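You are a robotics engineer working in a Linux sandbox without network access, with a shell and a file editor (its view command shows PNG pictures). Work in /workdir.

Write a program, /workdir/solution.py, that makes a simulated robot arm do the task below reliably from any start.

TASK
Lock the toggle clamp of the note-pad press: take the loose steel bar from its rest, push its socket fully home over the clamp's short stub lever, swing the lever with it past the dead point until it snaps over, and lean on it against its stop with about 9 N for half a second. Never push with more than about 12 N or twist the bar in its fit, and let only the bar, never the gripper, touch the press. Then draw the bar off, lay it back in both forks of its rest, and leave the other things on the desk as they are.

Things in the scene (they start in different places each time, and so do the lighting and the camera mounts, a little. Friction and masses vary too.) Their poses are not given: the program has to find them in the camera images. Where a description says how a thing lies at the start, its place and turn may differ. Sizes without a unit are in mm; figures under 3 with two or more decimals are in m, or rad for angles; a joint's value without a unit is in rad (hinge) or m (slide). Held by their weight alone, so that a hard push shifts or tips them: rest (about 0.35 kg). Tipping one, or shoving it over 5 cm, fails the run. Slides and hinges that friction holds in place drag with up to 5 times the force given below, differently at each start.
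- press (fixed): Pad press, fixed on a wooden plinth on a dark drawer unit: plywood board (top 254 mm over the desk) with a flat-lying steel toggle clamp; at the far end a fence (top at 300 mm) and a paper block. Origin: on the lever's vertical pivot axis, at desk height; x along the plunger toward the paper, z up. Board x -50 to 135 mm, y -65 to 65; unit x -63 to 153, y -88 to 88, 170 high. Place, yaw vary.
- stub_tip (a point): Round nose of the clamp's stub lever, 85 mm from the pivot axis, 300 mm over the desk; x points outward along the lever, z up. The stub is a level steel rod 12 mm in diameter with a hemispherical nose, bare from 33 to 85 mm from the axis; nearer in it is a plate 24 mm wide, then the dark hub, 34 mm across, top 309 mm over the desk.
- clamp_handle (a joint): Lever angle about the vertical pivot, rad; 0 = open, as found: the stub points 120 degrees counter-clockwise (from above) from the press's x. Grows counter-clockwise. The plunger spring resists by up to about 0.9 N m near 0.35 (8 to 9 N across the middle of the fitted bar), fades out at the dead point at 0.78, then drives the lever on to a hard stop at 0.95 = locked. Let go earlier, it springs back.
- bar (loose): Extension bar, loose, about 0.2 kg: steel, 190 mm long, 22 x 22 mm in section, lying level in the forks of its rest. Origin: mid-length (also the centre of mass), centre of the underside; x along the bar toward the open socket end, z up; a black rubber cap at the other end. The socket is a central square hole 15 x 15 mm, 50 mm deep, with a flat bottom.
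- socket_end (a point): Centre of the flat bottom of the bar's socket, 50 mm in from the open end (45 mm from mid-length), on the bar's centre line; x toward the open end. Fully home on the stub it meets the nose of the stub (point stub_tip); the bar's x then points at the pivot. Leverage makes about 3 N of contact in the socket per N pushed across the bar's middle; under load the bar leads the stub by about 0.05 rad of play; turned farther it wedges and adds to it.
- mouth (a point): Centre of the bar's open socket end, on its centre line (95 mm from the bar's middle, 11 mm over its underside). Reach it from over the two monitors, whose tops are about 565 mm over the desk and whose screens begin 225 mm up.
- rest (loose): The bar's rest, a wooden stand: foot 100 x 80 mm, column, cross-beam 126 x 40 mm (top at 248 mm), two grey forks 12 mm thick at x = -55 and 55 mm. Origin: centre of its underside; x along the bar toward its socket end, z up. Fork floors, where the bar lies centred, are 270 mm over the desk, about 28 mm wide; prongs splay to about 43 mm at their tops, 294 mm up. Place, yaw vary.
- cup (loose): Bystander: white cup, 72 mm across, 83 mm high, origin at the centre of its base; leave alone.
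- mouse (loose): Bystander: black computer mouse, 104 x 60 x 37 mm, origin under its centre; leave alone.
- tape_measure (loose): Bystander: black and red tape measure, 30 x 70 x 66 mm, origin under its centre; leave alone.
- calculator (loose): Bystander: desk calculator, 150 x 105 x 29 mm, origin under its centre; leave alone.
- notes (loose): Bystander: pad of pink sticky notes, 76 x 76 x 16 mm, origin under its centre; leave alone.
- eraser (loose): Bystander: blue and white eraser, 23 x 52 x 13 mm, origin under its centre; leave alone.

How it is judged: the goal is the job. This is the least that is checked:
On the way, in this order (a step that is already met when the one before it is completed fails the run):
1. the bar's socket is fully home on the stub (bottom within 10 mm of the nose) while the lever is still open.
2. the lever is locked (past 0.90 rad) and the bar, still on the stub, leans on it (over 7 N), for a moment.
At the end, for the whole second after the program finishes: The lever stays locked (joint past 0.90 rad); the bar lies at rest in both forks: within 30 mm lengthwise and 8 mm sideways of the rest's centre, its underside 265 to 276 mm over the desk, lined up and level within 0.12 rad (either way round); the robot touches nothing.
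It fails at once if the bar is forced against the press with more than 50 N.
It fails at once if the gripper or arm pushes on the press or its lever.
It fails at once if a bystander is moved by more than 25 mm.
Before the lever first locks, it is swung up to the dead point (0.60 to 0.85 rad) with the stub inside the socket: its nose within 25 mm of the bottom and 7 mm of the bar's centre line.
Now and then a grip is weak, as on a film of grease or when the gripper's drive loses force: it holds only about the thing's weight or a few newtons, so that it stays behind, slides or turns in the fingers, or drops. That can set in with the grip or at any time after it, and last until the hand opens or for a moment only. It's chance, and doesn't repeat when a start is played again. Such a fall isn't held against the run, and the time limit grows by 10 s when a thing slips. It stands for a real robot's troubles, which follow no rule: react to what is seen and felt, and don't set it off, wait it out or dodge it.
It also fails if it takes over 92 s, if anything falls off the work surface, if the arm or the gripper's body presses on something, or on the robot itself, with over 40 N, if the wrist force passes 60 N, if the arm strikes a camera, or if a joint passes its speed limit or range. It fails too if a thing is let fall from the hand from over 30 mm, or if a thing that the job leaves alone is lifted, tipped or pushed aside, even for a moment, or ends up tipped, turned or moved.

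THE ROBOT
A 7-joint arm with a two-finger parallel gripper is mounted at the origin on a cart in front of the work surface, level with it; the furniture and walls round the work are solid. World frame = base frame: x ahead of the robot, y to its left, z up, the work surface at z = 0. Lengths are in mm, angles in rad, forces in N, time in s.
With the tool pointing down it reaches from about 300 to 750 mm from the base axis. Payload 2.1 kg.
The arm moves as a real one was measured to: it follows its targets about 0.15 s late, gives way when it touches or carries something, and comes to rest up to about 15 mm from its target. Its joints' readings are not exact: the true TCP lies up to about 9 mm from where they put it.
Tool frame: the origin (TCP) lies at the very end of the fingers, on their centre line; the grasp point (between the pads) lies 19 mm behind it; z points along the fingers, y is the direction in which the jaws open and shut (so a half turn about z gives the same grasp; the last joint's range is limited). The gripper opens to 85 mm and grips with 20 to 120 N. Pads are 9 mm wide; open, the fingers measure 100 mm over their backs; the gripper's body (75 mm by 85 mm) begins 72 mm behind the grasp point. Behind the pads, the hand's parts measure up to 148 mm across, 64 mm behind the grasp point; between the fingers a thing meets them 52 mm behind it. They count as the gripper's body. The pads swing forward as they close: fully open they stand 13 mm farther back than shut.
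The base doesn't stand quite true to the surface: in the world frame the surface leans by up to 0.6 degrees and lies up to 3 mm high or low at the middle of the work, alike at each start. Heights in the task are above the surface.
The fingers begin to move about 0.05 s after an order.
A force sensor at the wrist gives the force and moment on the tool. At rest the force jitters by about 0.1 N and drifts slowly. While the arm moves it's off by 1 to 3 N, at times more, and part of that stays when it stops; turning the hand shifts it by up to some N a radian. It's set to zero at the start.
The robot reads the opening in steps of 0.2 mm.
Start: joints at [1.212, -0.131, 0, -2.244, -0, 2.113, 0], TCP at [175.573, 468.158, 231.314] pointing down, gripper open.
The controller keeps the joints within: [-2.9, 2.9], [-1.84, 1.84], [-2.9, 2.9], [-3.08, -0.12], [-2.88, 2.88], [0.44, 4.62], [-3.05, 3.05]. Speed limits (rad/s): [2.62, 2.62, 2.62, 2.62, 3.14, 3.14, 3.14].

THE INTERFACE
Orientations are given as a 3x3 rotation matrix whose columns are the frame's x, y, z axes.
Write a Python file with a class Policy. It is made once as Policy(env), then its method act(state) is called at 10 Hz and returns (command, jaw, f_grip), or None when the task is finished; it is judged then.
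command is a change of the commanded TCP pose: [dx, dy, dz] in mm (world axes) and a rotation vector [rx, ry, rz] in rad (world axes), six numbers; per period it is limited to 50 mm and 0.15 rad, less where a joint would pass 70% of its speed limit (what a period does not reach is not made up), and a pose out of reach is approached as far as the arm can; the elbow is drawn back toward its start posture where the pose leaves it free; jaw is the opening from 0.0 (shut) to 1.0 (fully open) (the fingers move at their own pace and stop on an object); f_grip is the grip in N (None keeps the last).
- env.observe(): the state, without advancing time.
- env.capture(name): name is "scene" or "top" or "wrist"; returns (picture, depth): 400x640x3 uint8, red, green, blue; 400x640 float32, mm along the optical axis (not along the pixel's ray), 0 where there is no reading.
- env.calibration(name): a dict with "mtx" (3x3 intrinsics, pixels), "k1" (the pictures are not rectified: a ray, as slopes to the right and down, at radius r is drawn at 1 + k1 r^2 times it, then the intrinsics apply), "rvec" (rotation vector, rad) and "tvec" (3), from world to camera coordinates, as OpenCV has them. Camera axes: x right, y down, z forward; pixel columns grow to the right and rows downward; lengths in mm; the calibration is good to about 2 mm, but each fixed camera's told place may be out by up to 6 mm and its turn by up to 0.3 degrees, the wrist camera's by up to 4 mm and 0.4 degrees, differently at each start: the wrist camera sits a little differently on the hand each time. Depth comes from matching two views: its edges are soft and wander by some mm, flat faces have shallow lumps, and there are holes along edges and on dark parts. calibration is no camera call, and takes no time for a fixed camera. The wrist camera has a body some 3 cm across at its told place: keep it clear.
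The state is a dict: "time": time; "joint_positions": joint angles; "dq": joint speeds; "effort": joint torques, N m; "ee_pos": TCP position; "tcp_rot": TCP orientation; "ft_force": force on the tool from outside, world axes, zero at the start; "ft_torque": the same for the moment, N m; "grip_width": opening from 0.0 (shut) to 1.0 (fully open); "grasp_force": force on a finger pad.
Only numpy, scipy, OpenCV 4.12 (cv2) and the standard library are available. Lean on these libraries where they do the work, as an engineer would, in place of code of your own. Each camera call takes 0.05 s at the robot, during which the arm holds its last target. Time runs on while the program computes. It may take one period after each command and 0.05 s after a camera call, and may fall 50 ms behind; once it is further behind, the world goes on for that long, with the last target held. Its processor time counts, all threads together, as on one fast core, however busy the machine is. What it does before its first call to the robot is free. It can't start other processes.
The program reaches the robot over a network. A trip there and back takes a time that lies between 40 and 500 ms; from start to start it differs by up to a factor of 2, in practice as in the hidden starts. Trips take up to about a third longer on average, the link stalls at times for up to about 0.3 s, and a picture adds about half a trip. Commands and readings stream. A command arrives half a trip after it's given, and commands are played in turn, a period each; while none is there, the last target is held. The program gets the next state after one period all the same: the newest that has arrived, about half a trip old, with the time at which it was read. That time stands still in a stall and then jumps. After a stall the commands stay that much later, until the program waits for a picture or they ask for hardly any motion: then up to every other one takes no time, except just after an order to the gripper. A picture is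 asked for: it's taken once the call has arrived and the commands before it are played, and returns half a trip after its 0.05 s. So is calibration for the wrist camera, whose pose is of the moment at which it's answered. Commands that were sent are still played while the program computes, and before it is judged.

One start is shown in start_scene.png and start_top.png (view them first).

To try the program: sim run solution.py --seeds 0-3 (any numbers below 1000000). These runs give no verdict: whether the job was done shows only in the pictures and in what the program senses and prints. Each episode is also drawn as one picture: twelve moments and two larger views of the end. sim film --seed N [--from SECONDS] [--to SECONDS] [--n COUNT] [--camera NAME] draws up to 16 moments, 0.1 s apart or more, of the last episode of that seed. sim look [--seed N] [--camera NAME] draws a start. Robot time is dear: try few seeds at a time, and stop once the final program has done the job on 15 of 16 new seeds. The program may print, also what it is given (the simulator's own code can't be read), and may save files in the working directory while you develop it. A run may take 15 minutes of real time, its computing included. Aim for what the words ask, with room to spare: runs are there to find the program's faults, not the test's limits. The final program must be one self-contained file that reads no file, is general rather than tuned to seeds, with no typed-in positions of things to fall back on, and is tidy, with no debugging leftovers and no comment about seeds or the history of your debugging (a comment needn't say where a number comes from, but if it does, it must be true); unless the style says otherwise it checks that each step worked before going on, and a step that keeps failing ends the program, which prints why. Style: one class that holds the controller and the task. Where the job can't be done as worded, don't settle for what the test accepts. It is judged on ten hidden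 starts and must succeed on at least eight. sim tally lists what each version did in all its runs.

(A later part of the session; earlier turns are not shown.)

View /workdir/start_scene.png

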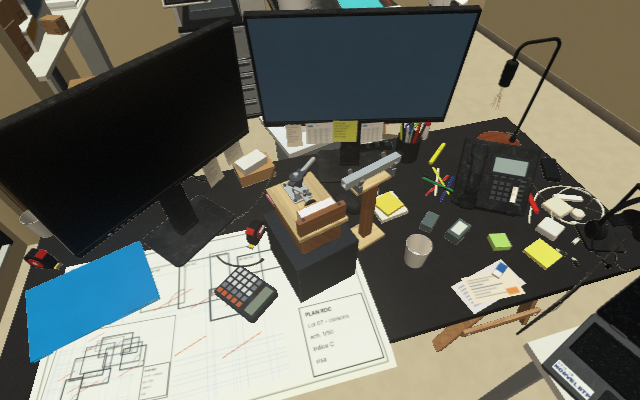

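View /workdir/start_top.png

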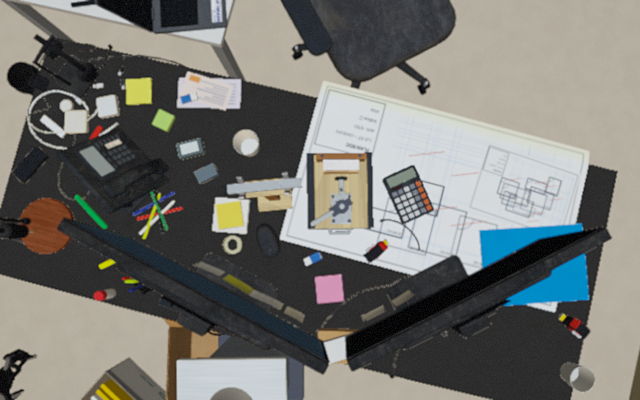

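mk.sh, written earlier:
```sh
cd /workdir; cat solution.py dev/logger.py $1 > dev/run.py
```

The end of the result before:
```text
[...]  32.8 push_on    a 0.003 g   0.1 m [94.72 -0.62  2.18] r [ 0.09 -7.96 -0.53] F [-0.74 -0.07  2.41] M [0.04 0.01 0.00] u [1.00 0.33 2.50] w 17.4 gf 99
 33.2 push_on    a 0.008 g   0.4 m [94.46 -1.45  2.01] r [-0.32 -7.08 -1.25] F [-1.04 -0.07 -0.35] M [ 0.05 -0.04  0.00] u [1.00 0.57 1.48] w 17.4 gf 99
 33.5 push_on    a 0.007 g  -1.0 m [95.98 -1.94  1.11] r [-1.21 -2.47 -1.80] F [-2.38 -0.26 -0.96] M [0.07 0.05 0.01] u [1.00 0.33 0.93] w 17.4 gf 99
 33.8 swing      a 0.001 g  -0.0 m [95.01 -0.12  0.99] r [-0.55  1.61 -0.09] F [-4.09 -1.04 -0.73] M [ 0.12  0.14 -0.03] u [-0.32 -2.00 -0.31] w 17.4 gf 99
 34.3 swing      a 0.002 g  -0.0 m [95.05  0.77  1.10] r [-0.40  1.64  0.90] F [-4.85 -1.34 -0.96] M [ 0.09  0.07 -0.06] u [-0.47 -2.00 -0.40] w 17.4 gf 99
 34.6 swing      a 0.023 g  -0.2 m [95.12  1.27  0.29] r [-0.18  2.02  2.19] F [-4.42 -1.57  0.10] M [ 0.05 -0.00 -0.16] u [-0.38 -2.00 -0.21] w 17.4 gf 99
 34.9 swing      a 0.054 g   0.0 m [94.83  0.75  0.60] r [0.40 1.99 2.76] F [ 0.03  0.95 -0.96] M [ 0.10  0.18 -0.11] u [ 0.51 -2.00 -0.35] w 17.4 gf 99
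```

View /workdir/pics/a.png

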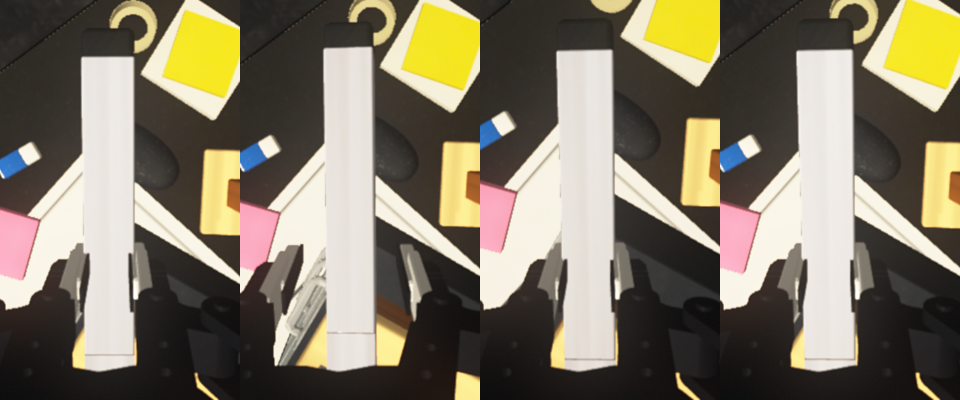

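```bash
cd /workdir && cat -n solution.py | sed -n 1,420p
```

```bash
cd /workdir && cat -n solution.py | sed -n 420,800p
```

```bash
cd /workdir && cat dev/logger.py dev/mk.sh dev/inj_*.py dev/ed.py dev/sumr.py; sim tally
```

```text
     1	"""Lock the note-pad press with the extension bar, then lay the bar back in its rest.
     2	
     3	Units are mm, rad, N, N m and s. Poses are 4x4 matrices. The bar's frame lies at mid-length on
     4	its centre line, x toward the socket, z up.
     5	"""
     6	from collections import deque
     7	
     8	import cv2
     9	import numpy as np
    10	from scipy.interpolate import PchipInterpolator
    11	from scipy.optimize import least_squares
    12	from scipy.spatial.transform import Rotation
    13	
    14	PERIOD = 0.1
    15	UP = np.array([0.0, 0.0, 1.0])
    16	
    17	# The things
    18	BAR_HALF_LENGTH, BAR_HALF_WIDTH, SOCKET_DEPTH = 95.0, 11.0, 50.0
    19	CAP_END = 93.5                # from mid-length to the far edge of the cap, as the depth shows it
    20	PLAY = ((0, 14, 24, 58), (0.06, 0.09, 0.13, 0.5))    # gaps from home, and the angle the socket allows at each
    21	BAR_REST_HEIGHT = 281.0
    22	PRONGS = np.array([(x, y, 0.0) for x in (-55, 55) for y in (-25, 25)])    # in the resting bar's frame
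    23	PRONG_OVERLAP = 5.0           # the prongs' tops stand this much higher than the fitted bar's underside
    24	STUB_LENGTH, STUB_RADIUS, STUB_HEIGHT = 85.0, 6.0, 300.0
    25	STUB_BEARING = np.radians(120)
    26	BOARD_HEIGHT, BOARD_BACK, BOARD_SIDE = 254.0, 50.0, 65.0
    27	PIVOT_OFFSET = 42.5           # from the middle of the board back to the pivot
    28	BALL_RADIUS = STUB_LENGTH - STUB_RADIUS    # from the pivot to the centre of the nose
    29	HOME_RADIUS = STUB_LENGTH + BAR_HALF_LENGTH - SOCKET_DEPTH
    30	LOCKED_ANGLE = 0.95
    31	SLOW_ANGLE = 0.68             # the spring fades from here on, and the loaded arm would run ahead
    32	OVER_ANGLE = 0.88             # the bar's angle at which the lever is surely past its dead point
    33	
    34	# The way the job is done
    35	JAW_SPAN, JAW_OPEN, GRIP_FORCE = 85.0, 42.0, 100.0
    36	HAND_TILT = 0.13              # leaning toward the socket keeps the forearm highest over the monitors
    37	SPARE_TILT = 0.1              # how much more or less the hand may lean
    38	GRIP_DEPTH, SHALLOW_GRIP = 11.0, 7.0    # finger tips below the bar's centre line
    39	CARRY_RISE = 45.0             # bar's centre line over its place in the forks
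    40	STAND_OFF = 8.0               # mouth to nose before the bar goes on and after it comes off
    41	SEAT_FORCE, KEEP_FORCE, LEAN_FORCE, MAX_FORCE = 4.0, 1.5, 9.0, 11.0
    42	SLANT = 0.2                   # cap end up, which also leans the wrist away from the monitors
    43	HANG_GAP = 20.0               # this near home the stub bears the bar with little droop
    44	TRIES = 3
    45	
    46	# The arm
    47	STIFFNESS = 1.0               # N/mm at the tool, roughly
    48	SENSOR_OFFSET = 305.0         # moments are reported about a point this far behind the TCP
    49	
    50	# Servo errors are weighed in units of 1 mm and 0.005 rad
    51	UNIT = np.array([1, 1, 1, 0.005, 0.005, 0.005])
    52	
    53	
    54	def pose(position=(0, 0, 0), yaw=0.0, pitch=0.0, roll=0.0):
    55	    result = np.eye(4)
    56	    result[:3, :3] = Rotation.from_euler("ZYX", [yaw, pitch, roll]).as_matrix()
    57	    result[:3, 3] = position
    58	    return result
    59	
    60	
    61	def heading(frame):
    62	    return np.arctan2(frame[1, 0], frame[0, 0])
    63	
    64	
    65	def pitch_of(frame):
    66	    return -np.arcsin(frame[2, 0])
    67	
    68	
    69	def wrap(angle):
    70	    return (angle + np.pi) % (2 * np.pi) - np.pi
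    71	
    72	
    73	def twist(goal, start):
    74	    """The command that leads from one pose to another."""
    75	    turn = Rotation.from_matrix(goal[:3, :3] @ start[:3, :3].T)
    76	    return np.r_[goal[:3, 3] - start[:3, 3], turn.as_rotvec()]
    77	
    78	
    79	def within(frame, points):
    80	    """The points' coordinates in the frame."""
    81	    return (points - frame[:3, 3]) @ frame[:3, :3]
    82	
    83	
    84	def dead_zone(value, width):
    85	    return value - np.clip(value, -width, width)
    86	
    87	
    88	def hand_on_bar(depth):
    89	    return pose((0, 0, -depth), pitch=HAND_TILT, roll=np.pi)
    90	
    91	
    92	class Policy:
    93	    """The task is a generator that yields one command per period."""
    94	
    95	    def __init__(self, env):
    96	        self.env = env
    97	        self.jaw = 1.0
    98	        self.hand = hand_on_bar(GRIP_DEPTH)                  # the tool in the bar's frame, as intended
    99	        self.held = self.gripped = np.linalg.inv(self.hand)  # the bar in the tool's frame: now, and as gripped
   100	        self.entry_slant, self.entry_until = 0.0, 0.1       # slant going on, and the angle up to which it is kept
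   101	        self.exit_turn = np.zeros(2)                         # slant and veer coming off
   102	        self.locked = False
   103	        self.gripping = self.slipped = False
   104	        self.sent = deque([np.zeros(6)] * 10, maxlen=10)
   105	        self.pending = np.zeros(10)
   106	        self.tool_bias, self.wrench_zero = np.zeros(3), np.zeros(6)
   107	        self.trim = np.eye(3)
   108	        self.time = -np.inf
   109	        self.read(env.observe())
   110	        self.free_readings = [self.state]
   111	        self.steps = self.task()
   112	
   113	    def act(self, state):
   114	        self.read(state)
   115	        try:
   116	            return next(self.steps, None)
   117	        except RuntimeError as reason:
   118	            print(f"Stopped at {self.time:.1f} s: {reason}")
   119	            return None
   120	
   121	    # ------------------------------------------------------------------ the task
   122	
   123	    def task(self):
   124	        self.calibrate()
   125	        self.survey()
   126	        yield from self.cross_monitors()
   127	        yield from self.find_stub()
   128	        yield from self.find_bar()
   129	        self.plan_entry()
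   130	        yield from self.repeat(self.take_and_fit, "the bar would not go home on the stub")
   131	        yield from self.repeat(self.lock, "the lever would not lock")
   132	        yield from self.repeat(self.draw_off, "the bar would not come off the stub")
   133	        yield from self.repeat(self.put_back, "the bar would not lie in its forks")
   134	        print(f"Clamp locked and bar laid back at {self.time:.1f} s")
   135	
   136	    def repeat(self, step, complaint):
   137	        for _ in range(TRIES):
   138	            if (yield from step()):
   139	                return
   140	        raise RuntimeError(complaint)
   141	
   142	    def cross_monitors(self):
   143	        """Rise on the robot's side, swing over the monitors and come down beyond them."""
   144	        goal = self.stub_view(80, 60)
   145	        bearing = np.arctan2(goal[1, 3], goal[0, 3])
   146	        tall = within(pose(yaw=bearing), self.tall)
   147	        in_way = tall[(abs(tall[:, 1]) < 70) & (tall[:, 0] < np.hypot(*goal[:2, 3]))]
   148	        beyond, over = in_way[:, 0].max(initial=300) + 80, np.percentile(tall[:, 2], 98) + 45
   149	        first = np.arctan2(self.tool[1, 3], self.tool[0, 3])
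   150	        vias = []
   151	        for share, radius in ((0.3, 400), (0.7, 400), (1.0, beyond)):
   152	            angle = first + share * (bearing - first)
   153	            yaw = heading(self.tool) + share * (heading(goal) - heading(self.tool))
   154	            vias.append(pose((radius * np.cos(angle), radius * np.sin(angle), over), yaw, roll=np.pi))
   155	        yield from self.move(*vias, goal, speed=300)
   156	
   157	    def find_stub(self):
   158	        """Look at the stub twice. The joints' readings put the hand's orientation a little wrong:
   159	        the desk tells the tilt, and the stub's apparent shift between the looks tells the yaw."""
   160	        rough = self.lever[:3, 3]
   161	        yield from self.settle(self.stub_view(80, 60), 4)
   162	        self.tare()
   163	        self.retrim(self.see_desk_tilt())
   164	        self.lever = self.see_stub()
   165	        first_place, first_nose = self.tool[:2, 3], (self.lever @ [STUB_LENGTH, 0, 0, 1])[:2]
   166	        self.rest[:3, 3] += self.lever[:3, 3] - rough
   167	
   168	        yield from self.move(self.stub_view(140, 50))
   169	        yield from self.settle(self.stub_view(140, 50), 3)
   170	        self.lever = self.see_stub()
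   171	        travel = self.tool[:2, 3] - first_place
   172	        drift = (self.lever @ [STUB_LENGTH, 0, 0, 1])[:2] - first_nose
   173	        yaw = (travel[0] * drift[1] - travel[1] * drift[0]) / (travel @ travel)
   174	        self.retrim(np.clip(yaw, -0.05, 0.05) * UP)
   175	        self.lever = self.see_stub()
   176	
   177	    def find_bar(self):
   178	        """Look at the bar from above, its black cap on the camera's side. It has to go back to this place."""
   179	        for _ in range(TRIES):
   180	            view = self.rest @ pose((0, 0, 55)) @ self.hand
   181	            yield from self.move(view)
   182	            yield from self.settle(view, 4)
   183	            points, shades = self.wrist_cloud()
   184	            bar = self.fit_bar(points, np.linalg.inv(self.tool) @ self.rest, side=25, height=12)
   185	            if bar is None:
   186	                continue
   187	            x, y, z = within(bar, points).T
   188	            top = (abs(y) < 7) & (abs(z - BAR_HALF_WIDTH) < 4)
   189	            end, middle = (np.median(shades[top & (abs(x - place) < 5)]) for place in (-88, -50))
   190	            capped = end < 0.6 * middle
   191	            bar = self.tool @ bar
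   192	            self.rest = pose(bar[:3, 3], heading(bar) + (0 if capped else np.pi))
   193	            if capped:
   194	                return
   195	        raise RuntimeError("the wrist camera does not find the bar and its cap")
   196	
   197	    def plan_entry(self):
   198	        """The bar goes on slanted, as far as the socket's play allows, if the monitors are near or a prong
   199	        of the rest lies under its path. Over a prong it is also gripped higher up."""
   200	        if self.room(self.lever) < 350:
   201	            self.entry_slant = SLANT
   202	        x, y, _ = within(self.lever, within(np.linalg.inv(self.rest), PRONGS)).T
   203	        in_way = (y > -32) & (np.hypot(x, y) < 310)
   204	        if in_way.any():
   205	            reach = max(np.hypot(x, y)[in_way].min() - BALL_RADIUS, 1)
   206	            self.entry_slant = np.clip((PRONG_OVERLAP + 3) / reach, self.entry_slant, SLANT)
   207	            self.entry_until = np.arctan2(y + 40, x)[in_way].max()
   208	            self.hand = hand_on_bar(SHALLOW_GRIP)
   209	
   210	    def plan_exit(self):
   211	        """The bar comes off slanted and, if its cap would meet a monitor, veering to the roomier side."""
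   212	        ball = self.lever @ pose(yaw=LOCKED_ANGLE) @ pose((BALL_RADIUS, 0, 0))
   213	        rooms = {veer: min(self.room(ball @ pose(yaw=veer)), 215) for veer in np.linspace(-0.4, 0.4, 17)}
   214	        veer = max(rooms, key=lambda v: rooms[v] - 10 * abs(v))
   215	        self.exit_turn = np.array([np.interp(rooms[veer], (180, 215), (0.45, SLANT)), veer])
   216	
   217	    def room(self, frame):
   218	        """The free length along a frame's x, up to the top edges of the monitors."""
   219	        x, y, _ = within(frame, self.tall).T
   220	        return x[(x > 0) & (abs(y) < 20)].min(initial=np.inf)
   221	
   222	    def take_and_fit(self):
   223	        yield from self.repeat(self.take, "the bar keeps slipping as it is lifted")
   224	        ready = self.on_stub(0, SOCKET_DEPTH + STAND_OFF)
   225	        yield from self.move(self.raised(self.holding(ready)), self.holding(ready))
   226	        yield from self.settle(self.holding(ready), 3)
   227	        self.check_grip()
   228	        if self.grip_usable():
   229	            if (yield from self.seat(0)):
   230	                return True
   231	            yield from self.slide_off(0)
   232	        yield from self.return_to_rest()
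   233	        return False
   234	
   235	    def take(self):
   236	        """Grip the bar in its forks and lift it, looking whether it comes along."""
   237	        yield from self.grip(self.rest)
   238	        berth = self.berth()
   239	        if np.linalg.norm(berth[:3, 3] - self.bar[:3, 3]) > 5:
   240	            yield from self.move(self.carrying(berth, rise=4), speed=20)
   241	        for rise in (12, CARRY_RISE):
   242	            yield from self.move(self.carrying(berth, rise), speed=70)
   243	            yield from self.halt()
   244	            self.check_grip()
   245	            if self.slipped:
   246	                yield from self.lay_down()
   247	                return False
   248	        self.tare()
   249	        return True
   250	
   251	    def seat(self, angle):
   252	        """Push the socket home with a sound grip. If it misses the nose, try to either side."""
   253	        for aim in ((0, 0), (0, 4), (0, -4), (4, 0), (-4, 0)):
   254	            home = yield from self.push_on(angle, aim)
   255	            self.check_grip()
   256	            if home and not self.slipped:
   257	                self.lever = pose(-self.gap * self.on_stub(angle)[:3, 0]) @ self.lever
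   258	                return True
   259	            if self.slipped and self.on_the_stub():
   260	                yield from self.regrip(angle)
   261	            elif not self.grip_usable():
   262	                return False
   263	            elif self.gap > HANG_GAP:
   264	                yield from self.slide_off(angle)
   265	        return False
   266	
   267	    def lock(self):
   268	        leaned = yield from self.swing()
   269	        self.locked = self.angle > OVER_ANGLE
   270	        angle = LOCKED_ANGLE if self.locked else 0
   271	        yield from self.ease_to(angle)
   272	        self.check_grip()
   273	        if not self.on_the_stub():
   274	            raise RuntimeError("the bar has come off the stub")
   275	        if self.slipped:
   276	            yield from self.regrip(angle)
   277	            if not leaned and not (yield from self.seat(angle)):
   278	                raise RuntimeError("the bar would not go home again")
   279	        return leaned
   280	
   281	    def draw_off(self):
   282	        """Pull the bar off in two stages, so that a slip is seen while the stub still bears it."""
   283	        self.plan_exit()
   284	        for gap in (HANG_GAP - 4, SOCKET_DEPTH + STAND_OFF):
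   285	            yield from self.slide_off(LOCKED_ANGLE, gap)
   286	            self.check_grip()
   287	            if self.slipped and self.on_the_stub():
   288	                yield from self.regrip(LOCKED_ANGLE)
   289	                return False
   290	        return True
   291	
   292	    def put_back(self):
   293	        if not self.gripping:
   294	            yield from self.repeat(self.take, "the bar keeps slipping as it is lifted")
   295	        yield from self.return_to_rest()
   296	        yield from self.move(self.rest @ pose((0, 0, 60)) @ self.hand, speed=120)
   297	        yield from self.halt()
   298	        x, y, z, *turn = twist(np.linalg.inv(self.rest) @ self.see_bar(self.rest), np.eye(4))
   299	        return abs(x) < 20 and abs(y) < 6 and abs(z) < 4 and np.linalg.norm(turn) < 0.07
   300	
   301	    # ------------------------------------------------------------------ handling the bar
   302	
   303	    def grip(self, expected):
   304	        """Close the fingers on the middle of the bar, which lies or hangs about where expected."""
   305	        for _ in range(TRIES):
   306	            yield from self.release()
   307	            if np.linalg.norm(expected[:3, 3] - self.tool[:3, 3]) > 60:
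   308	                yield from self.move(pose(30 * UP) @ expected @ self.hand, speed=100)
   309	            yield from self.halt()
   310	            bar = self.see_bar(expected)
   311	            goal = pose(bar[:3, 3], heading(bar), np.clip(pitch_of(bar), -SPARE_TILT, SPARE_TILT)) @ self.hand
   312	            yield from self.move(goal, speed=50)
   313	            yield from self.settle(goal, 1.2)
   314	            self.jaw = 0.0
   315	            yield from self.wait(0.7)
   316	            if 13 < self.width < 25:    # the fingers flex, so the 22 mm bar reads narrower
   317	                self.held = np.linalg.inv(self.tool) @ bar
   318	                self.check_grip()
   319	                self.gripped, self.gripping, self.slipped = self.held, True, False
   320	                return
   321	        raise RuntimeError("the fingers do not close on the bar")
   322	
   323	    def release(self):
   324	        self.jaw, self.gripping = JAW_OPEN / JAW_SPAN, False
   325	        for _ in range(15):
   326	            if self.width > JAW_OPEN - 3:
   327	                return
   328	            yield self.send(np.zeros(6))
   329	        raise RuntimeError("the fingers do not open")
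   330	
   331	    def regrip(self, angle):
   332	        """Leave the bar hanging on the stub, as far home as it will go, and take it anew."""
   333	        if self.gap > HANG_GAP and self.grip_usable():
   334	            yield from self.push_on(angle)
   335	            self.check_grip()
   336	        yield from self.grip(self.bar)
   337	
   338	    def berth(self):
   339	        """Where the bar rises from and sinks into the forks: its place there, drawn back if the
   340	        open lever's stub would be in the way."""
   341	        stub = within(self.rest, self.lever[:3, 3] + np.outer(np.arange(30, 81, 5), self.lever[:3, 0]))
   342	        in_way = stub[abs(stub[:, 1]) < BAR_HALF_WIDTH + STUB_RADIUS + 5, 0]
   343	        overlap = BAR_HALF_LENGTH + STUB_RADIUS + 6 - in_way.min(initial=np.inf)
   344	        return self.rest @ pose((0 if self.locked else -np.clip(overlap, 0, 25), 0, 0))
   345	
   346	    def return_to_rest(self):
   347	        yield from self.move(self.raised(self.tool), self.carrying(self.berth()))
   348	        self.check_grip()
   349	        yield from self.lay_down()
   350	
   351	    def lay_down(self):
   352	        """Lower the bar until the forks take its weight, and let go."""
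   353	        if self.bar[2, 3] > self.rest[2, 3] + 3:
   354	            goal = self.carrying(self.berth(), rise=6)
   355	            yield from self.move(goal, speed=60)
   356	            yield from self.settle(goal, 1.5)
   357	            self.tare()
   358	            for _ in range(50):
   359	                if self.force[2] > 1.5 or self.bar[2, 3] < self.rest[2, 3] - 3:
   360	                    break
   361	                command = self.servo(goal)
   362	                command[2] = -1.0
   363	                yield self.send(command)
   364	        yield from self.release()
   365	
   366	    # ------------------------------------------------------------------ working on the stub
   367	
   368	    def on_stub(self, angle, gap=0.0):
   369	        """The bar's pose with the lever at an angle and a gap between nose and socket bottom.
   370	        Slant and veer are turns about the centre of the nose."""
   371	        wanted = (self.entry_slant, 0) if angle < self.entry_until else self.exit_turn * np.clip(gap / 36, 0, 1)
   372	        play = np.interp(gap, *PLAY)
   373	        slant, veer = np.clip(wanted, -play, play)
   374	        shift = np.array([veer, slant]) * np.clip(SOCKET_DEPTH - STUB_RADIUS - gap, 0, None) / 2
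   375	        ball = pose((BALL_RADIUS, *shift), np.pi + veer, slant)
   376	        return self.lever @ pose(yaw=angle) @ ball @ pose((BALL_RADIUS - HOME_RADIUS - gap, 0, 0))
   377	
   378	    @property
   379	    def angle(self):
   380	        """The angle of the bar's middle about the pivot."""
   381	        x, y, _ = within(self.lever, self.bar[:3, 3])
   382	        return np.arctan2(y, x)
   383	
   384	    @property
   385	    def gap(self):
   386	        """How far the bar is from home."""
   387	        return np.linalg.norm(self.mouth - self.lever[:3, 3]) - STUB_LENGTH + SOCKET_DEPTH
   388	
   389	    @property
   390	    def mouth(self):
   391	        return (self.bar @ [BAR_HALF_LENGTH, 0, 0, 1])[:3]
   392	
   393	    def on_the_stub(self):
   394	        return self.gap < SOCKET_DEPTH - 8
   395	
   396	    def slide(self, angle, aim, advance):
   397	        """One period along the stub. A socket wall that is felt moves the aim away from it."""
   398	        line = self.on_stub(angle, self.gap)
   399	        side_force = dead_zone((self.force @ line[:3, :3])[1:], 1.0)
   400	        offset = within(line, self.mouth)[1:]
   401	        felt = side_force != 0
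   402	        aim[felt] = np.clip(offset + np.sign(side_force), -6, 6)[felt]
   403	        gap = self.gap - self.under_way()[:3] @ line[:3, 0]
   404	        here, ahead = (self.holding(self.on_stub(angle, g) @ pose((0, *aim))) for g in (gap, gap - advance))
   405	        correction = self.servo(here)
   406	        give = 0.25 * side_force * (offset * np.sign(side_force) < 6)
   407	        correction[:3] = line[:3, 1:3] @ np.clip(correction[:3] @ line[:3, 1:3] + give, -2.5, 2.5)
   408	        return self.send(twist(ahead, here) + correction)
   409	
   410	    def push_along(self):
   411	        return -self.force @ self.bar[:3, 0]
   412	
   413	    def push_on(self, angle, aim=(0, 0)):
   414	        """Slide the socket over the stub until it bears; True if that is at the bottom."""
   415	        aim = np.array(aim, float) * (self.gap > SOCKET_DEPTH)
   416	        if self.gap > SOCKET_DEPTH:
   417	            ready = self.on_stub(angle, SOCKET_DEPTH + STAND_OFF) @ pose((0, *aim))
   418	            yield from self.settle(self.holding(ready), 1.5)
   419	            self.tare()
   420	        bearing = 0
```

```text
   420	        bearing = 0
   421	        for _ in range(120):
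   422	            push = self.push_along()
   423	            bearing = bearing + 1 if push > SEAT_FORCE - 1 else 0
   424	            if bearing >= (2 if self.gap < 4 else 12) or self.gap < -6:
   425	                break
   426	            pace = 2.2 if 8 < self.gap < SOCKET_DEPTH - 4 and not self.entry_slant else 1.0
   427	            off_aim = np.abs(within(self.on_stub(angle, self.gap), self.mouth)[1:] - aim).max()
   428	            if 0 < self.gap - SOCKET_DEPTH < 6 and off_aim > 2:
   429	                pace = 0.3
   430	            yield self.slide(angle, aim, np.clip(0.6 * (SEAT_FORCE + 1 - push), -1, pace))
   431	        return abs(self.gap) < 5 and bearing > 0
   432	
   433	    def slide_off(self, angle, gap=SOCKET_DEPTH + STAND_OFF):
   434	        """Draw the bar back along the stub until there is the given gap."""
   435	        aim, blocked = np.zeros(2), 0
   436	        for _ in range(120):
   437	            left, pull = gap - self.gap + self.under_way()[:3] @ self.bar[:3, 0], -self.push_along()
   438	            blocked = blocked + 1 if pull > 5 else 0
   439	            if left < 1 and self.gap > gap - 3 or blocked > (0 if self.gap > SOCKET_DEPTH else 15):
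   440	                break
   441	            yield self.slide(angle, aim, -np.clip(0.5 * (7 - pull), -1, np.clip(0.6 * left, 0.3, 1.6)))
   442	        if self.gap < min(gap - 4, SOCKET_DEPTH - 1):
   443	            raise RuntimeError("something keeps the bar from being drawn off the stub")
   444	
   445	    def turn(self, advance, at_stop=False):
   446	        """One period round the pivot. The bar is kept lightly pressed home; in yaw and, a little,
   447	        in height it gives way, so that it is not twisted in its fit. At the stop the arm yields more
   448	        than it moves, so the hand is turned less there and left trailing rather than wedging."""
   449	        keep, follow, trail = (0.5, 0.3, 0.12) if at_stop else (KEEP_FORCE, 1.0, 0.0)
   450	        line = self.on_stub(self.angle)
   451	        inward, _, upward = self.force @ line[:3, :3]
   452	        height = within(line, self.bar[:3, 3])[2]
   453	        press = 0.1 * advance + 0.2 * (inward + keep) + 0.3 * np.clip(dead_zone(self.gap + 0.5, 2.5), -5, 2)
   454	        lift = 0.2 * dead_zone(upward, 0.7) - 0.3 * np.clip(dead_zone(height, 0.0 if self.angle < self.entry_until else 1.5), -4, 4)
   455	        command = self.servo(self.holding(line))
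   456	        command[:3] = line[:3, :3] @ [press, -advance, lift]
   457	        command[5] = np.clip(dead_zone(wrap(heading(line) - heading(self.bar)), 0.08), -0.02, 0.02)
   458	        command[5] += follow * advance / HOME_RADIUS + 0.022 * (self.moment_on_bar[2] - trail)
   459	        return self.send(command)
   460	
   461	    def push_across(self):
   462	        """The force across the bar now, and once the commands under way have been played."""
   463	        across = self.on_stub(self.angle)[:3, 1]
   464	        push = self.force @ across
   465	        return push, push - STIFFNESS * self.under_way()[:3] @ across
   466	
   467	    def swing(self):
   468	        """Swing the lever over its dead point and lean on the stop; True if that was felt."""
   469	        leaning = 0
   470	        for _ in range(200):
   471	            coming = self.push_across()[1]
   472	            if self.angle > LOCKED_ANGLE + 0.18 or self.width > 2 * BAR_HALF_WIDTH + 4:
   473	                return False
   474	            spare = 0.8 * (MAX_FORCE - np.linalg.norm(self.force))
   475	            if self.angle < OVER_ANGLE:
   476	                yield self.turn(np.clip(spare, -1, 2.0 if self.angle < SLOW_ANGLE else 1.0))
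   477	                continue
   478	            lack = LEAN_FORCE - coming
   479	            yield self.turn(np.clip(min(0.6 * lack + 0.3 * np.tanh(2 * lack), spare), -1, 1.2), at_stop=True)
   480	            leaning = leaning + self.fresh if -0.6 < self.push_across()[0] - LEAN_FORCE < 1.2 else 0
   481	            if leaning > 6:
   482	                return self.angle > LOCKED_ANGLE
   483	        return False
   484	
   485	    def ease_to(self, angle):
   486	        """Go with the lever to where it rests by itself, and centre the bar in its play."""
   487	        for _ in range(80):
   488	            if self.angle < angle + 0.15:
   489	                break
   490	            yield self.turn(-np.clip(0.8 * (MAX_FORCE + self.push_across()[0]), 0, 3))
   491	        aim = np.zeros(2)
   492	        for _ in range(30):
   493	            if abs(self.push_across()[0]) < 1.5 and abs(self.angle - angle) < 0.04:
   494	                break
   495	            yield self.slide(angle, aim, -0.25 * self.push_along())
   496	        yield from self.halt()
   497	
   498	    # ------------------------------------------------------------------ seeing
   499	
   500	    def cloud(self, name, camera):
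   501	        """A camera's depth picture as points in the frame that its calibration refers to."""
   502	        picture, depth = self.env.capture(name)
   503	        self.sent.extend([np.zeros(6)] * 2)
   504	        self.read(self.env.observe())
   505	        rays, turn, place = camera
   506	        return (rays * depth[..., None]) @ turn + place, depth > 0, picture
   507	
   508	    def camera(self, name, frame):
   509	        """Pixel rays, orientation and place of a camera, in the given frame."""
   510	        told = self.env.calibration(name)
   511	        pixels = np.mgrid[:640, :400].T.reshape(-1, 1, 2).astype(np.float32)
   512	        slopes = cv2.undistortPoints(pixels, told["mtx"], np.array([told["k1"], 0, 0, 0]))
   513	        rays = np.dstack([slopes.reshape(400, 640, 2), np.ones((400, 640), np.float32)])
   514	        turn = Rotation.from_rotvec(told["rvec"]).as_matrix()
   515	        place = within(frame, -told["tvec"] @ turn)
   516	        return rays, (turn @ frame[:3, :3]).astype(np.float32), place.astype(np.float32)
   517	
   518	    def wrist_cloud(self, reach=200):
   519	        """What the wrist camera sees near the hand: points in the tool frame and their brightness."""
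   520	        points, valid, picture = self.cloud("wrist", self.wrist)
   521	        valid &= points[..., 2] < reach
   522	        return points[valid], picture[..., 1][valid]
   523	
   524	    def world_cloud(self, reach=200):
   525	        points = self.wrist_cloud(reach)[0]
   526	        return points @ self.tool[:3, :3].T + self.tool[:3, 3]
   527	
   528	    def calibrate(self):
   529	        """Centre the wrist camera's view on the open fingers, and time the link."""
   530	        self.wrist = self.camera("wrist", self.tool)
   531	        self.wrist_cloud()
   532	        asked = self.time
   533	        x, y, z = self.wrist_cloud()[0].T
   534	        trip = max(self.time - asked - 0.05, 0) / 1.5
   535	        lag = 1.4 + min(trip, 0.5) / PERIOD
   536	        self.pending = np.clip((lag + 0.5 - np.arange(10)[::-1]) / 2, 0, 1)
   537	        tips = (abs(x) < 25) & (abs(z + 25) < 20) & (abs(abs(y) - 45) < 15)
   538	        self.wrist[2][1] -= (np.percentile(y[tips & (y > 0)], 5) + np.percentile(y[tips & (y < 0)], 95)) / 2
   539	
   540	    def survey(self):
   541	        """Find the press and the bar roughly, by their outlines at working height."""
   542	        camera = self.camera("top", np.eye(4))
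   543	        for _ in range(TRIES):
   544	            points, valid, _ = self.cloud("top", camera)
   545	            self.tall = points[valid & (points[..., 2] > 450)]
   546	            raised = cv2.morphologyEx(np.uint8(valid & (abs(points[..., 2] - 280) < 45)), cv2.MORPH_CLOSE, np.ones((3, 3)))
   547	            broad = cv2.morphologyEx(raised, cv2.MORPH_OPEN, cv2.getStructuringElement(cv2.MORPH_ELLIPSE, (27, 27)))
   548	            press, board = self.outline(points, valid, broad, widths=(110, 150))
   549	            if press is None:
   550	                continue
   551	            x, _, z = within(press, board).T
   552	            press = press @ pose(yaw=0 if z[x > 60].mean() > z[x < -60].mean() else np.pi)
   553	            self.lever = press @ pose((-PIVOT_OFFSET, 0, STUB_HEIGHT), STUB_BEARING)
   554	            off_press = (abs(within(press, points)[..., :2]) > [100, 80]).any(axis=-1)
   555	            top = off_press & (abs(points[..., 2] - np.percentile(z, 20) - 36) < 14)
   556	            bar, _ = self.outline(points, valid, raised * top, widths=(10, 75))
   557	            if bar is not None:
   558	                self.rest = bar @ pose(BAR_REST_HEIGHT * UP, np.pi * (bar[:3, 0] @ self.lever[:3, 0] > 0))
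   559	                return
   560	        raise RuntimeError("the top camera does not show both the press and the bar")
   561	
   562	    def outline(self, points, valid, mask, widths):
   563	        """The frame and points of the free-standing blob that is as long as press and bar are
   564	        and has the given width; x lies along it."""
   565	        labels = cv2.connectedComponents(mask)[1] * valid
   566	        for label in np.flatnonzero(np.bincount(labels.ravel())[1:] > 200) + 1:
   567	            blob = points[labels == label]
   568	            centre, size, angle = cv2.minAreaRect(blob[:, :2].copy())
   569	            free = np.linalg.norm(self.tall[:, :2] - centre, axis=1).min() > 60
   570	            if free and 140 < max(size) < 220 and widths[0] < min(size) < widths[1]:
   571	                axis = np.radians(angle + 90 * (size[0] < size[1]))
   572	                if min(size) < max(size) / 2:
   573	                    dx, dy, *centre = cv2.fitLine(blob[:, :2].copy(), cv2.DIST_L2, 0, 0.01, 0.01).ravel()
   574	                    axis = np.arctan2(dy, dx)
   575	                return pose((*centre, 0), axis), blob
   576	        return None, None
   577	
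   578	    def stub_view(self, radius, height):
   579	        return self.lever @ pose((radius, 0, height), np.pi) @ self.hand
   580	
   581	    def see_desk_tilt(self):
   582	        """The turn that makes the desk level as the wrist camera sees it."""
   583	        points = self.world_cloud(reach=600)[::40]
   584	        x, y, z = (points[abs(points[:, 2]) < 25] - self.tool[:3, 3] * [1, 1, 0]).T
   585	        plane = least_squares(lambda p: p[0] * x + p[1] * y + p[2] - z, np.zeros(3), loss="cauchy").x
   586	        return np.array([-plane[1], plane[0], 0])
   587	
   588	    def see_stub(self):
   589	        """The lever's frame: on the pivot at the stub's height, x along the stub.
   590	        The stub gives the place; the board's two near edges, being longer, give the yaw."""
   591	        points = self.world_cloud()
   592	        points = points[abs(points[:, 2] - 280) < 55]
   593	        x, y, z = within(self.lever, points).T
   594	        board = z[(np.hypot(x, y) < 75) & (abs(z + STUB_HEIGHT - BOARD_HEIGHT) < 20)]
   595	        if len(board) < 200:
   596	            raise RuntimeError("the wrist camera does not find the press")
   597	        lever = self.lever @ pose((0, 0, np.percentile(board, 35) + STUB_HEIGHT - BOARD_HEIGHT))
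   598	        for side in (35, 10, 10):
   599	            x, y, z = within(lever, points).T
   600	            rod = (x > 30) & (x < 125) & (abs(y) < side) & (abs(z - STUB_RADIUS) < 6.5)
   601	            if rod.sum() < 200:
   602	                raise RuntimeError("the wrist camera does not find the stub")
   603	            nose = np.percentile(x[rod], 99.7)
   604	            shank = rod & (x < nose - 5) & (x > nose - 25)
   605	            middle = y[shank].mean()
   606	            crest = np.median(z[shank & (abs(y - middle) < 2.5)])
   607	            tip = lever @ pose((nose, middle, crest - STUB_RADIUS))
   608	            board = tip @ pose((-STUB_LENGTH, 0, BOARD_HEIGHT - STUB_HEIGHT), -STUB_BEARING)
   609	            lever = tip @ pose(yaw=self.fit_board_yaw(within(board, points))) @ pose((-STUB_LENGTH, 0, 0))
   610	        return lever
   611	
   612	    @staticmethod
   613	    def fit_board_yaw(points):
   614	        def outside(guess, points):
   615	            x, y, _ = within(pose((*guess[:2], 0), guess[2]), points).T
   616	            return np.maximum(-BOARD_BACK - x, y - BOARD_SIDE)
   617	
   618	        rim = points[abs(points[:, 2] + 7) < 4]
   619	        rim = rim[abs(outside(np.zeros(3), rim)) < 10]
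   620	        if len(rim) < 50:
   621	            raise RuntimeError("the wrist camera does not find the edges of the press's board")
   622	        return least_squares(outside, np.zeros(3), args=(rim,), loss="cauchy").x[2]
   623	
   624	    @staticmethod
   625	    def fit_bar(points, guess, side, height):
   626	        """The bar's pose from its top face and cap end, searched for round a guess; None if not there."""
   627	        x, y, z = (local := within(guess, points)).T
   628	        near = local[(abs(x) < 140) & (abs(y) < side) & (abs(z - BAR_HALF_WIDTH) < height)]
   629	        if len(near) < 500:
   630	            return None
   631	        line = cv2.fitLine(near[::5].astype(np.float32), cv2.DIST_L1, 0, 0.01, 0.01).ravel()
   632	        dx, dy, dz = line[:3] * np.sign(line[0])
   633	        face = guess @ pose(line[3:], np.arctan2(dy, dx), -np.arcsin(dz))
   634	        for band in (5, 3):
   635	            x, y, z = within(face, points).T
   636	            top = (abs(x) < 140) & (abs(y) < 15) & (abs(z) < band)
   637	            core = top & (abs(y) < 7)
   638	            if core.sum() < 500 or np.ptp(x[core]) < 40:
   639	                return None
   640	            (yaw, shift), (climb, rise) = np.polyfit(x[top], y[top], 1), np.polyfit(x[core], z[core], 1)
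   641	            face = face @ pose((0, shift, rise), yaw, -climb)
   642	        if not 18 < np.sqrt(12) * y[top].std() < 26:
   643	            return None
   644	        return face @ pose((np.percentile(x[core], 0.3) + CAP_END, 0, -BAR_HALF_WIDTH))
   645	
   646	    def see_bar(self, expected):
   647	        """The pose of the bar where it lies or hangs."""
   648	        for _ in range(TRIES):
   649	            bar = self.fit_bar(self.world_cloud(), expected, side=20, height=20)
   650	            if bar is not None:
   651	                return pose(bar[:3, 3], heading(bar), pitch_of(bar))
   652	        raise RuntimeError("the bar is not where it was left")
   653	
   654	    def check_grip(self):
   655	        """Measure the bar's place in the hand anew, and note if it has moved since it was gripped."""
   656	        for _ in range(TRIES):
   657	            seen = self.fit_bar(self.wrist_cloud()[0], self.held, side=6, height=70)
   658	            if seen is not None:
   659	                self.held = pose((seen[0, 3], 0, seen[2, 3]), 0, pitch_of(seen), np.pi)
   660	                change = twist(self.held, self.gripped)
   661	                self.slipped |= np.linalg.norm(change[:3]) > 2.5 or abs(change[4]) > 0.04
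   662	                return
   663	        raise RuntimeError("the bar has dropped out of the hand, and the monitors bar the way to the desk")
   664	
   665	    def grip_usable(self):
   666	        change = twist(self.held, np.linalg.inv(self.hand))
   667	        return abs(change[0]) < 20 and abs(change[2]) < 10 and abs(change[4]) < SPARE_TILT + 0.05
   668	
   669	    # ------------------------------------------------------------------ feeling
   670	
   671	    def read(self, state):
   672	        self.fresh = state["time"] > self.time
   673	        self.state, self.time = state, state["time"]
   674	        self.tool = np.eye(4)
   675	        self.tool[:3, :3], self.tool[:3, 3] = self.trim @ state["tcp_rot"], state["ee_pos"]
   676	        self.width = state["grip_width"] * JAW_SPAN
   677	        self.slipped |= self.gripping and state["grasp_force"] < GRIP_FORCE / 3
   678	
   679	    @property
   680	    def wrench(self):
   681	        return np.r_[self.state["ft_force"] - self.state["tcp_rot"] @ self.tool_bias, self.state["ft_torque"]]
   682	
   683	    @property
   684	    def force(self):
   685	        return (self.wrench - self.wrench_zero)[:3]
   686	
   687	    @property
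   688	    def moment_on_bar(self):
   689	        sensor = (self.tool @ [0, 0, -SENSOR_OFFSET, 1])[:3]
   690	        return (self.wrench - self.wrench_zero)[3:] + np.cross(sensor - self.bar[:3, 3], self.force) / 1000
   691	
   692	    def retrim(self, turn):
   693	        turn = Rotation.from_rotvec(turn).as_matrix()
   694	        self.trim = turn @ self.trim
   695	        self.tool[:3, :3] = turn @ self.tool[:3, :3]
   696	
   697	    def tare(self):
   698	        """Zero the sensor while the hand touches nothing. It has an offset that turns with the hand,
   699	        which is fitted to the level forces of all such moments, drawn a little toward zero."""
   700	        self.free_readings.append(self.state)
   701	        first = self.free_readings[0]["tcp_rot"]
   702	        turns = [(state["tcp_rot"] - first)[:2] for state in self.free_readings]
   703	        forces = [state["ft_force"][:2] for state in self.free_readings]
   704	        self.tool_bias = np.linalg.lstsq(np.vstack([*turns, 0.07 * np.eye(3)]), np.hstack([*forces, np.zeros(3)]))[0]
   705	        self.wrench_zero = self.wrench
   706	
   707	    # ------------------------------------------------------------------ moving
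   708	
   709	    @property
   710	    def bar(self):
   711	        return self.tool @ self.held
   712	
   713	    def holding(self, bar):
   714	        """The tool pose that brings the held bar to a pose, as far as the hand may lean."""
   715	        excess = dead_zone(twist(self.held, np.linalg.inv(self.hand))[4], SPARE_TILT)
   716	        return bar @ pose(pitch=-excess) @ np.linalg.inv(self.held)
   717	
   718	    def raised(self, tool, rise=CARRY_RISE):
   719	        """The tool pose moved up or down until the bar's lower end is a rise over the forks' floors."""
   720	        bar = tool @ self.held
   721	        return pose((self.rest[2, 3] + rise + BAR_HALF_LENGTH * abs(bar[2, 0]) - bar[2, 3]) * UP) @ tool
   722	
   723	    def carrying(self, bar, rise=CARRY_RISE):
   724	        return self.raised(self.holding(bar), rise)
   725	
   726	    def send(self, command):
   727	        """While the link stalls nothing new is known, so the arm is held."""
   728	        command = command * self.fresh
   729	        self.sent.append(command)
   730	        return command, self.jaw, GRIP_FORCE
   731	
   732	    def wait(self, duration):
   733	        for _ in range(round(duration / PERIOD)):
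   734	            yield self.send(np.zeros(6))
   735	
   736	    def halt(self):
   737	        """Wait until the commands under way are played and the arm stands still."""
   738	        for count in range(10):
   739	            before = self.tool
   740	            yield self.send(np.zeros(6))
   741	            if count and self.fresh and np.abs(twist(self.tool, before) / UNIT).max() < 0.3:
   742	                return
   743	
   744	    def under_way(self):
   745	        """The part of the commands sent that does not show in the state yet."""
   746	        return self.pending @ np.array(self.sent)
   747	
   748	    def error(self, goal):
   749	        """What will be left of the way to a goal once the commands under way are played."""
   750	        return twist(goal, self.tool) - self.under_way()
   751	
   752	    def servo(self, goal):
   753	        """Correction toward a goal; small errors get extra gain to work through the joints' friction."""
   754	        error = self.error(goal) / UNIT
   755	        return (0.35 * np.clip(error, -6, 6) + 0.3 * np.tanh(2 * error)) * UNIT
   756	
   757	    def settle(self, goal, tolerance):
   758	        for _ in range(25):
   759	            if np.abs(np.array([twist(goal, self.tool), self.error(goal) / 1.5]) / UNIT).max() < tolerance:
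   760	                break
   761	            yield self.send(self.servo(goal))
   762	        if np.linalg.norm(twist(goal, self.tool)[:3]) > tolerance + 5:
   763	            raise RuntimeError("the arm does not reach its target")
   764	        yield from self.halt()
   765	
   766	    def move(self, *goals, speed=150.0):
   767	        """Follow a smooth path through the goals. Yaw is counted from the arm's own bearing,
   768	        which keeps the last joint within its range."""
   769	        knots = []
   770	        for frame in (self.tool, *goals):
   771	            yaw, pitch, roll = Rotation.from_matrix(frame[:3, :3]).as_euler("ZYX")
   772	            bearing = np.arctan2(frame[1, 3], frame[0, 3])
   773	            knots.append([*frame[:3, 3], bearing + wrap(yaw - bearing), pitch, roll % (2 * np.pi)])
   774	        legs = np.linalg.norm(np.diff(knots, axis=0) * [1, 1, 1, 150, 150, 150], axis=1) + 1e-6
   775	        path = PchipInterpolator(np.r_[0, np.cumsum(legs)] / legs.sum(), knots)
   776	        count = int(1.3 * legs.sum() / speed / PERIOD) + 3
   777	        last = self.tool
   778	        for share in np.arange(1, count + 1) / count:
   779	            point = path(share * share * (3 - 2 * share))
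   780	            goal = pose(point[:3], *point[3:])
   781	            while not self.fresh:
   782	                yield self.send(np.zeros(6))
   783	            yield self.send(twist(goal, last) + (self.servo(last) if speed < 100 else 0.15 * self.error(last)))
   784	            last = goal
```

```text

import pickle, os, sys
_Base = Policy
class _Env:
    def __init__(s, env, owner): s.e=env; s.o=owner
    def observe(s): return s.e.observe()
    def calibration(s,n):
        c=s.e.calibration(n); s.o.cals[n]=c; return c
    def capture(s,n):
        r=s.e.capture(n); s.o.shots.append((n,s.e.observe(),r[0],r[1].astype(np.float32),s.o.phase())); return r
class Policy(_Base):
    def __init__(s, env):
        s.log=[]; s.shots=[]; s.cals={}; s.last=''; s.name=None
        _Base.__init__(s,_Env(env,s))
    def phase(s):
        g=s.steps; n=[]
        while g is not None and hasattr(g,'gi_code'):
            if g.gi_code.co_name not in('task','repeat'): n.append(g.gi_code.co_name)
            g=g.gi_yieldfrom
        return '/'.join(n)
    def dump(s):
        if s.name is None: s.name='%d'%abs(s.cals['top']['tvec'][0]*1000); print('log',s.name)
        pickle.dump(dict(log=s.log,cals=s.cals,lever=getattr(s,"lever",None),rest=getattr(s,"rest",None),slant=s.entry_slant),open('/workdir/data/r%s.pkl'%s.name,'wb'))
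    def act(s, st):
        r=_Base.act(s,st); ph=s.phase() if r is not None else 'end'
        h=hasattr(s,"rest")
        s.log.append(dict(st=st,ph=ph,u=None if r is None else r[0],jaw=s.jaw,F=s.force,M=s.moment_on_bar if h else np.zeros(3),lr=(s.angle,s.gap) if h else None,bar=s.bar if h else None,lever=getattr(s,"lever",None)))
        if r is None or len(s.log)%25==0: s.dump()
        if r is None: pickle.dump(s.shots,open('/workdir/data/s%s.pkl'%s.name,'wb'))
        return r
    def check_grip(s):
        was=s.slipped
        _Base.check_grip(s); c=twist(s.held,s.gripped)
        if s.slipped and s.gripping: print('%.1f SLIP'%s.time,s.log[-1]['ph'],'d',c[[0,2]].round(1),c[4].round(3),'w %.1f gap %.1f'%(s.width,s.gap))
    def plan_entry(s):
        _Base.plan_entry(s)
        print('prongs',within(s.lever,within(np.linalg.inv(s.rest),PRONGS))[[0,1,2,3],:2].round().tolist(),'slant %.2f'%s.entry_slant,"room %.0f"%s.room(s.lever),'back %.1f'%np.linalg.norm(twist(s.berth(),s.rest)))
    def see_bar(s,e):
        b=_Base.see_bar(s,e)
        if s.locked: print('%.1f bar seen, off by'%s.time,twist(np.linalg.inv(e)@b,np.eye(4)).round(3))
        return b
    def plan_exit(s):
        _Base.plan_exit(s); print('exit',s.exit_turn.round(2),'room %.0f'%s.room(s.lever@pose(yaw=.95)))
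cd /workdir; cat solution.py dev/logger.py $1 > dev/run.py

_L=Policy
class Policy(_L):
    stage=0
    def act(s,st):
        r=_L.act(s,st)
        if r is None: return r
        ph=s.phase()
        if s.stage==0 and ph.endswith('slide_off') and s.gap>27: s.stage=1; print('inject',s.time)
        if s.stage==1 and r[1]>0: s.stage=2
        return (r[0],24/85,r[2]) if s.stage==1 else r

_L=Policy
class Policy(_L):
    stage=0
    def act(s,st):
        r=_L.act(s,st)
        if r is None: return r
        ph=s.phase()
        if s.stage==0 and ph.endswith('push_on') and s.gap<27: s.stage=1; print('inject',s.time)
        if s.stage==1 and r[1]>0: s.stage=2
        return (r[0],24/85,r[2]) if s.stage==1 else r

_L=Policy
class Policy(_L):
    stage=0
    def act(s,st):
        r=_L.act(s,st)
        if r is None: return r
        ph=s.phase()
        if s.stage==0 and ph.endswith('swing') and s.angle>0.45: s.stage=1; print('inject',s.time)
        if s.stage==1 and r[1]>0: s.stage=2
        return (r[0],24/85,r[2]) if s.stage==1 else r
s=open('/workdir/solution.py').read()
def rep(a,b,n=1):
    global s
    assert s.count(a)==n,(a,s.count(a))
    s=s.replace(a,b);open('/workdir/solution.py','w').write(s)
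def between(a,b,new):
    global s
    i=s.index(a);j=s.index(b,i) if b else len(s);s=s[:i]+new+s[j:];open('/workdir/solution.py','w').write(s)
import sys,pickle,glob,os;sys.path.insert(0,'/workdir');sys.path.insert(0,'/workdir/dev')
from solution import *
from kin import clear2
np.set_printoptions(precision=2,suppress=True,linewidth=200)
for f in sorted(glob.glob('/workdir/data/r*.pkl'),key=os.path.getmtime)[-int(sys.argv[1]):]:
    d=pickle.load(open(f,'rb'));L=d['log'];S=[l for l in L if l['ph'].endswith('swing')];P=[l for l in L if l['ph'].endswith('push_on')];O=[l for l in L if l['ph'].endswith('slide_off')]
    s='%s T%.0f piv %s %.2f rest %s %.2f clr %s'%(f[15:-4],L[-1]['st']['time'],d['lever'][:2,3].round(),heading(d['lever']),d['rest'][:3,3].round(),heading(d['rest']),np.min([clear2(l['st']['joint_positions']) for l in L[::2]],0))
    if P: s+=' | on: side %.1f gap %.1f'%(max(np.linalg.norm((l['F']@l['lever'][:3,:3])[1:]) for l in P),P[-1]['lr'][1])
    if S:
        ac=np.array([l['F']@(l['lever']@pose(yaw=l['lr'][0]))[:3,1] for l in S]);a=np.array([l['lr'] for l in S])
        s+=' | sw %.1fs pk %.1f lean %.1f |F| %.1f ang %.2f gap %.1f Mz %.2f/%.2f'%(len(S)/10,-ac[a[:,0]<.85].min(),-ac[-7:].mean(),max(np.linalg.norm(l['F']) for l in S),a[-1,0],a[:,1].max(),max(abs(l['M'][2]) for l in S),S[-1]['M'][2])
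    if S:
        Mz=np.array([l['M'][2] for l in S]);s+=' S %.0f'%(np.abs((-ac*51-Mz*1000)/44)+np.abs((-ac*95-Mz*1000)/44)).max()
    if O: s+=' | off %.1f'%max(np.linalg.norm(l['F']) for l in O)
    print(s)
versions 1-4: 7 runs
version 5, dev/run.py: 1 runs, on seeds 1; peak wrist force 3 N, highest fall 0 mm, largest shift of a thing to be left alone 0 mm
version 6, dev/run.py: 1 runs, on seeds 1; peak wrist force 10 N, highest fall 0 mm, largest shift of a thing to be left alone 0 mm
version 7, dev/run.py: 3 runs, on seeds 2-4; peak wrist force 10 N, highest fall 0 mm, largest shift of a thing to be left alone 0 mm
version 8, dev/run.py: 1 runs, on seeds 4; peak wrist force 1 N, highest fall 0 mm, largest shift of a thing to be left alone 0 mm
version 9, dev/run.py: 6 runs, on seeds 10-15; peak wrist force 12 N, highest fall 0 mm, largest shift of a thing to be left alone 0 mm
version 10, dev/grab.py: 1 runs, on seeds 13; peak wrist force 0 N, highest fall 0 mm, largest shift of a thing to be left alone 0 mm
version 11, dev/run.py: 3 runs, on seeds 13-14,17; peak wrist force 11 N, highest fall 0 mm, largest shift of a thing to be left alone 0 mm
version 12, dev/run.py: 3 runs, on seeds 18-20; peak wrist force 10 N, highest fall 1 mm, largest shift of a thing to be left alone 0 mm
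version 13, dev/run.py: 1 runs, on seeds 18; peak wrist force 10 N, highest fall 0 mm, largest shift of a thing to be left alone 0 mm
version 14, dev/run.py: 1 runs, on seeds 21; peak wrist force 10 N, highest fall 0 mm, largest shift of a thing to be left alone 0 mm
version 15, dev/run.py: 1 runs, on seeds 22; peak wrist force 10 N, highest fall 120 mm, largest shift of a thing to be left alone 0 mm
version 16, dev/run.py: 1 runs, on seeds 23; peak wrist force 3 N, highest fall 13 mm, largest shift of a thing to be left alone 0 mm
The program as it stands hasn't run.
```

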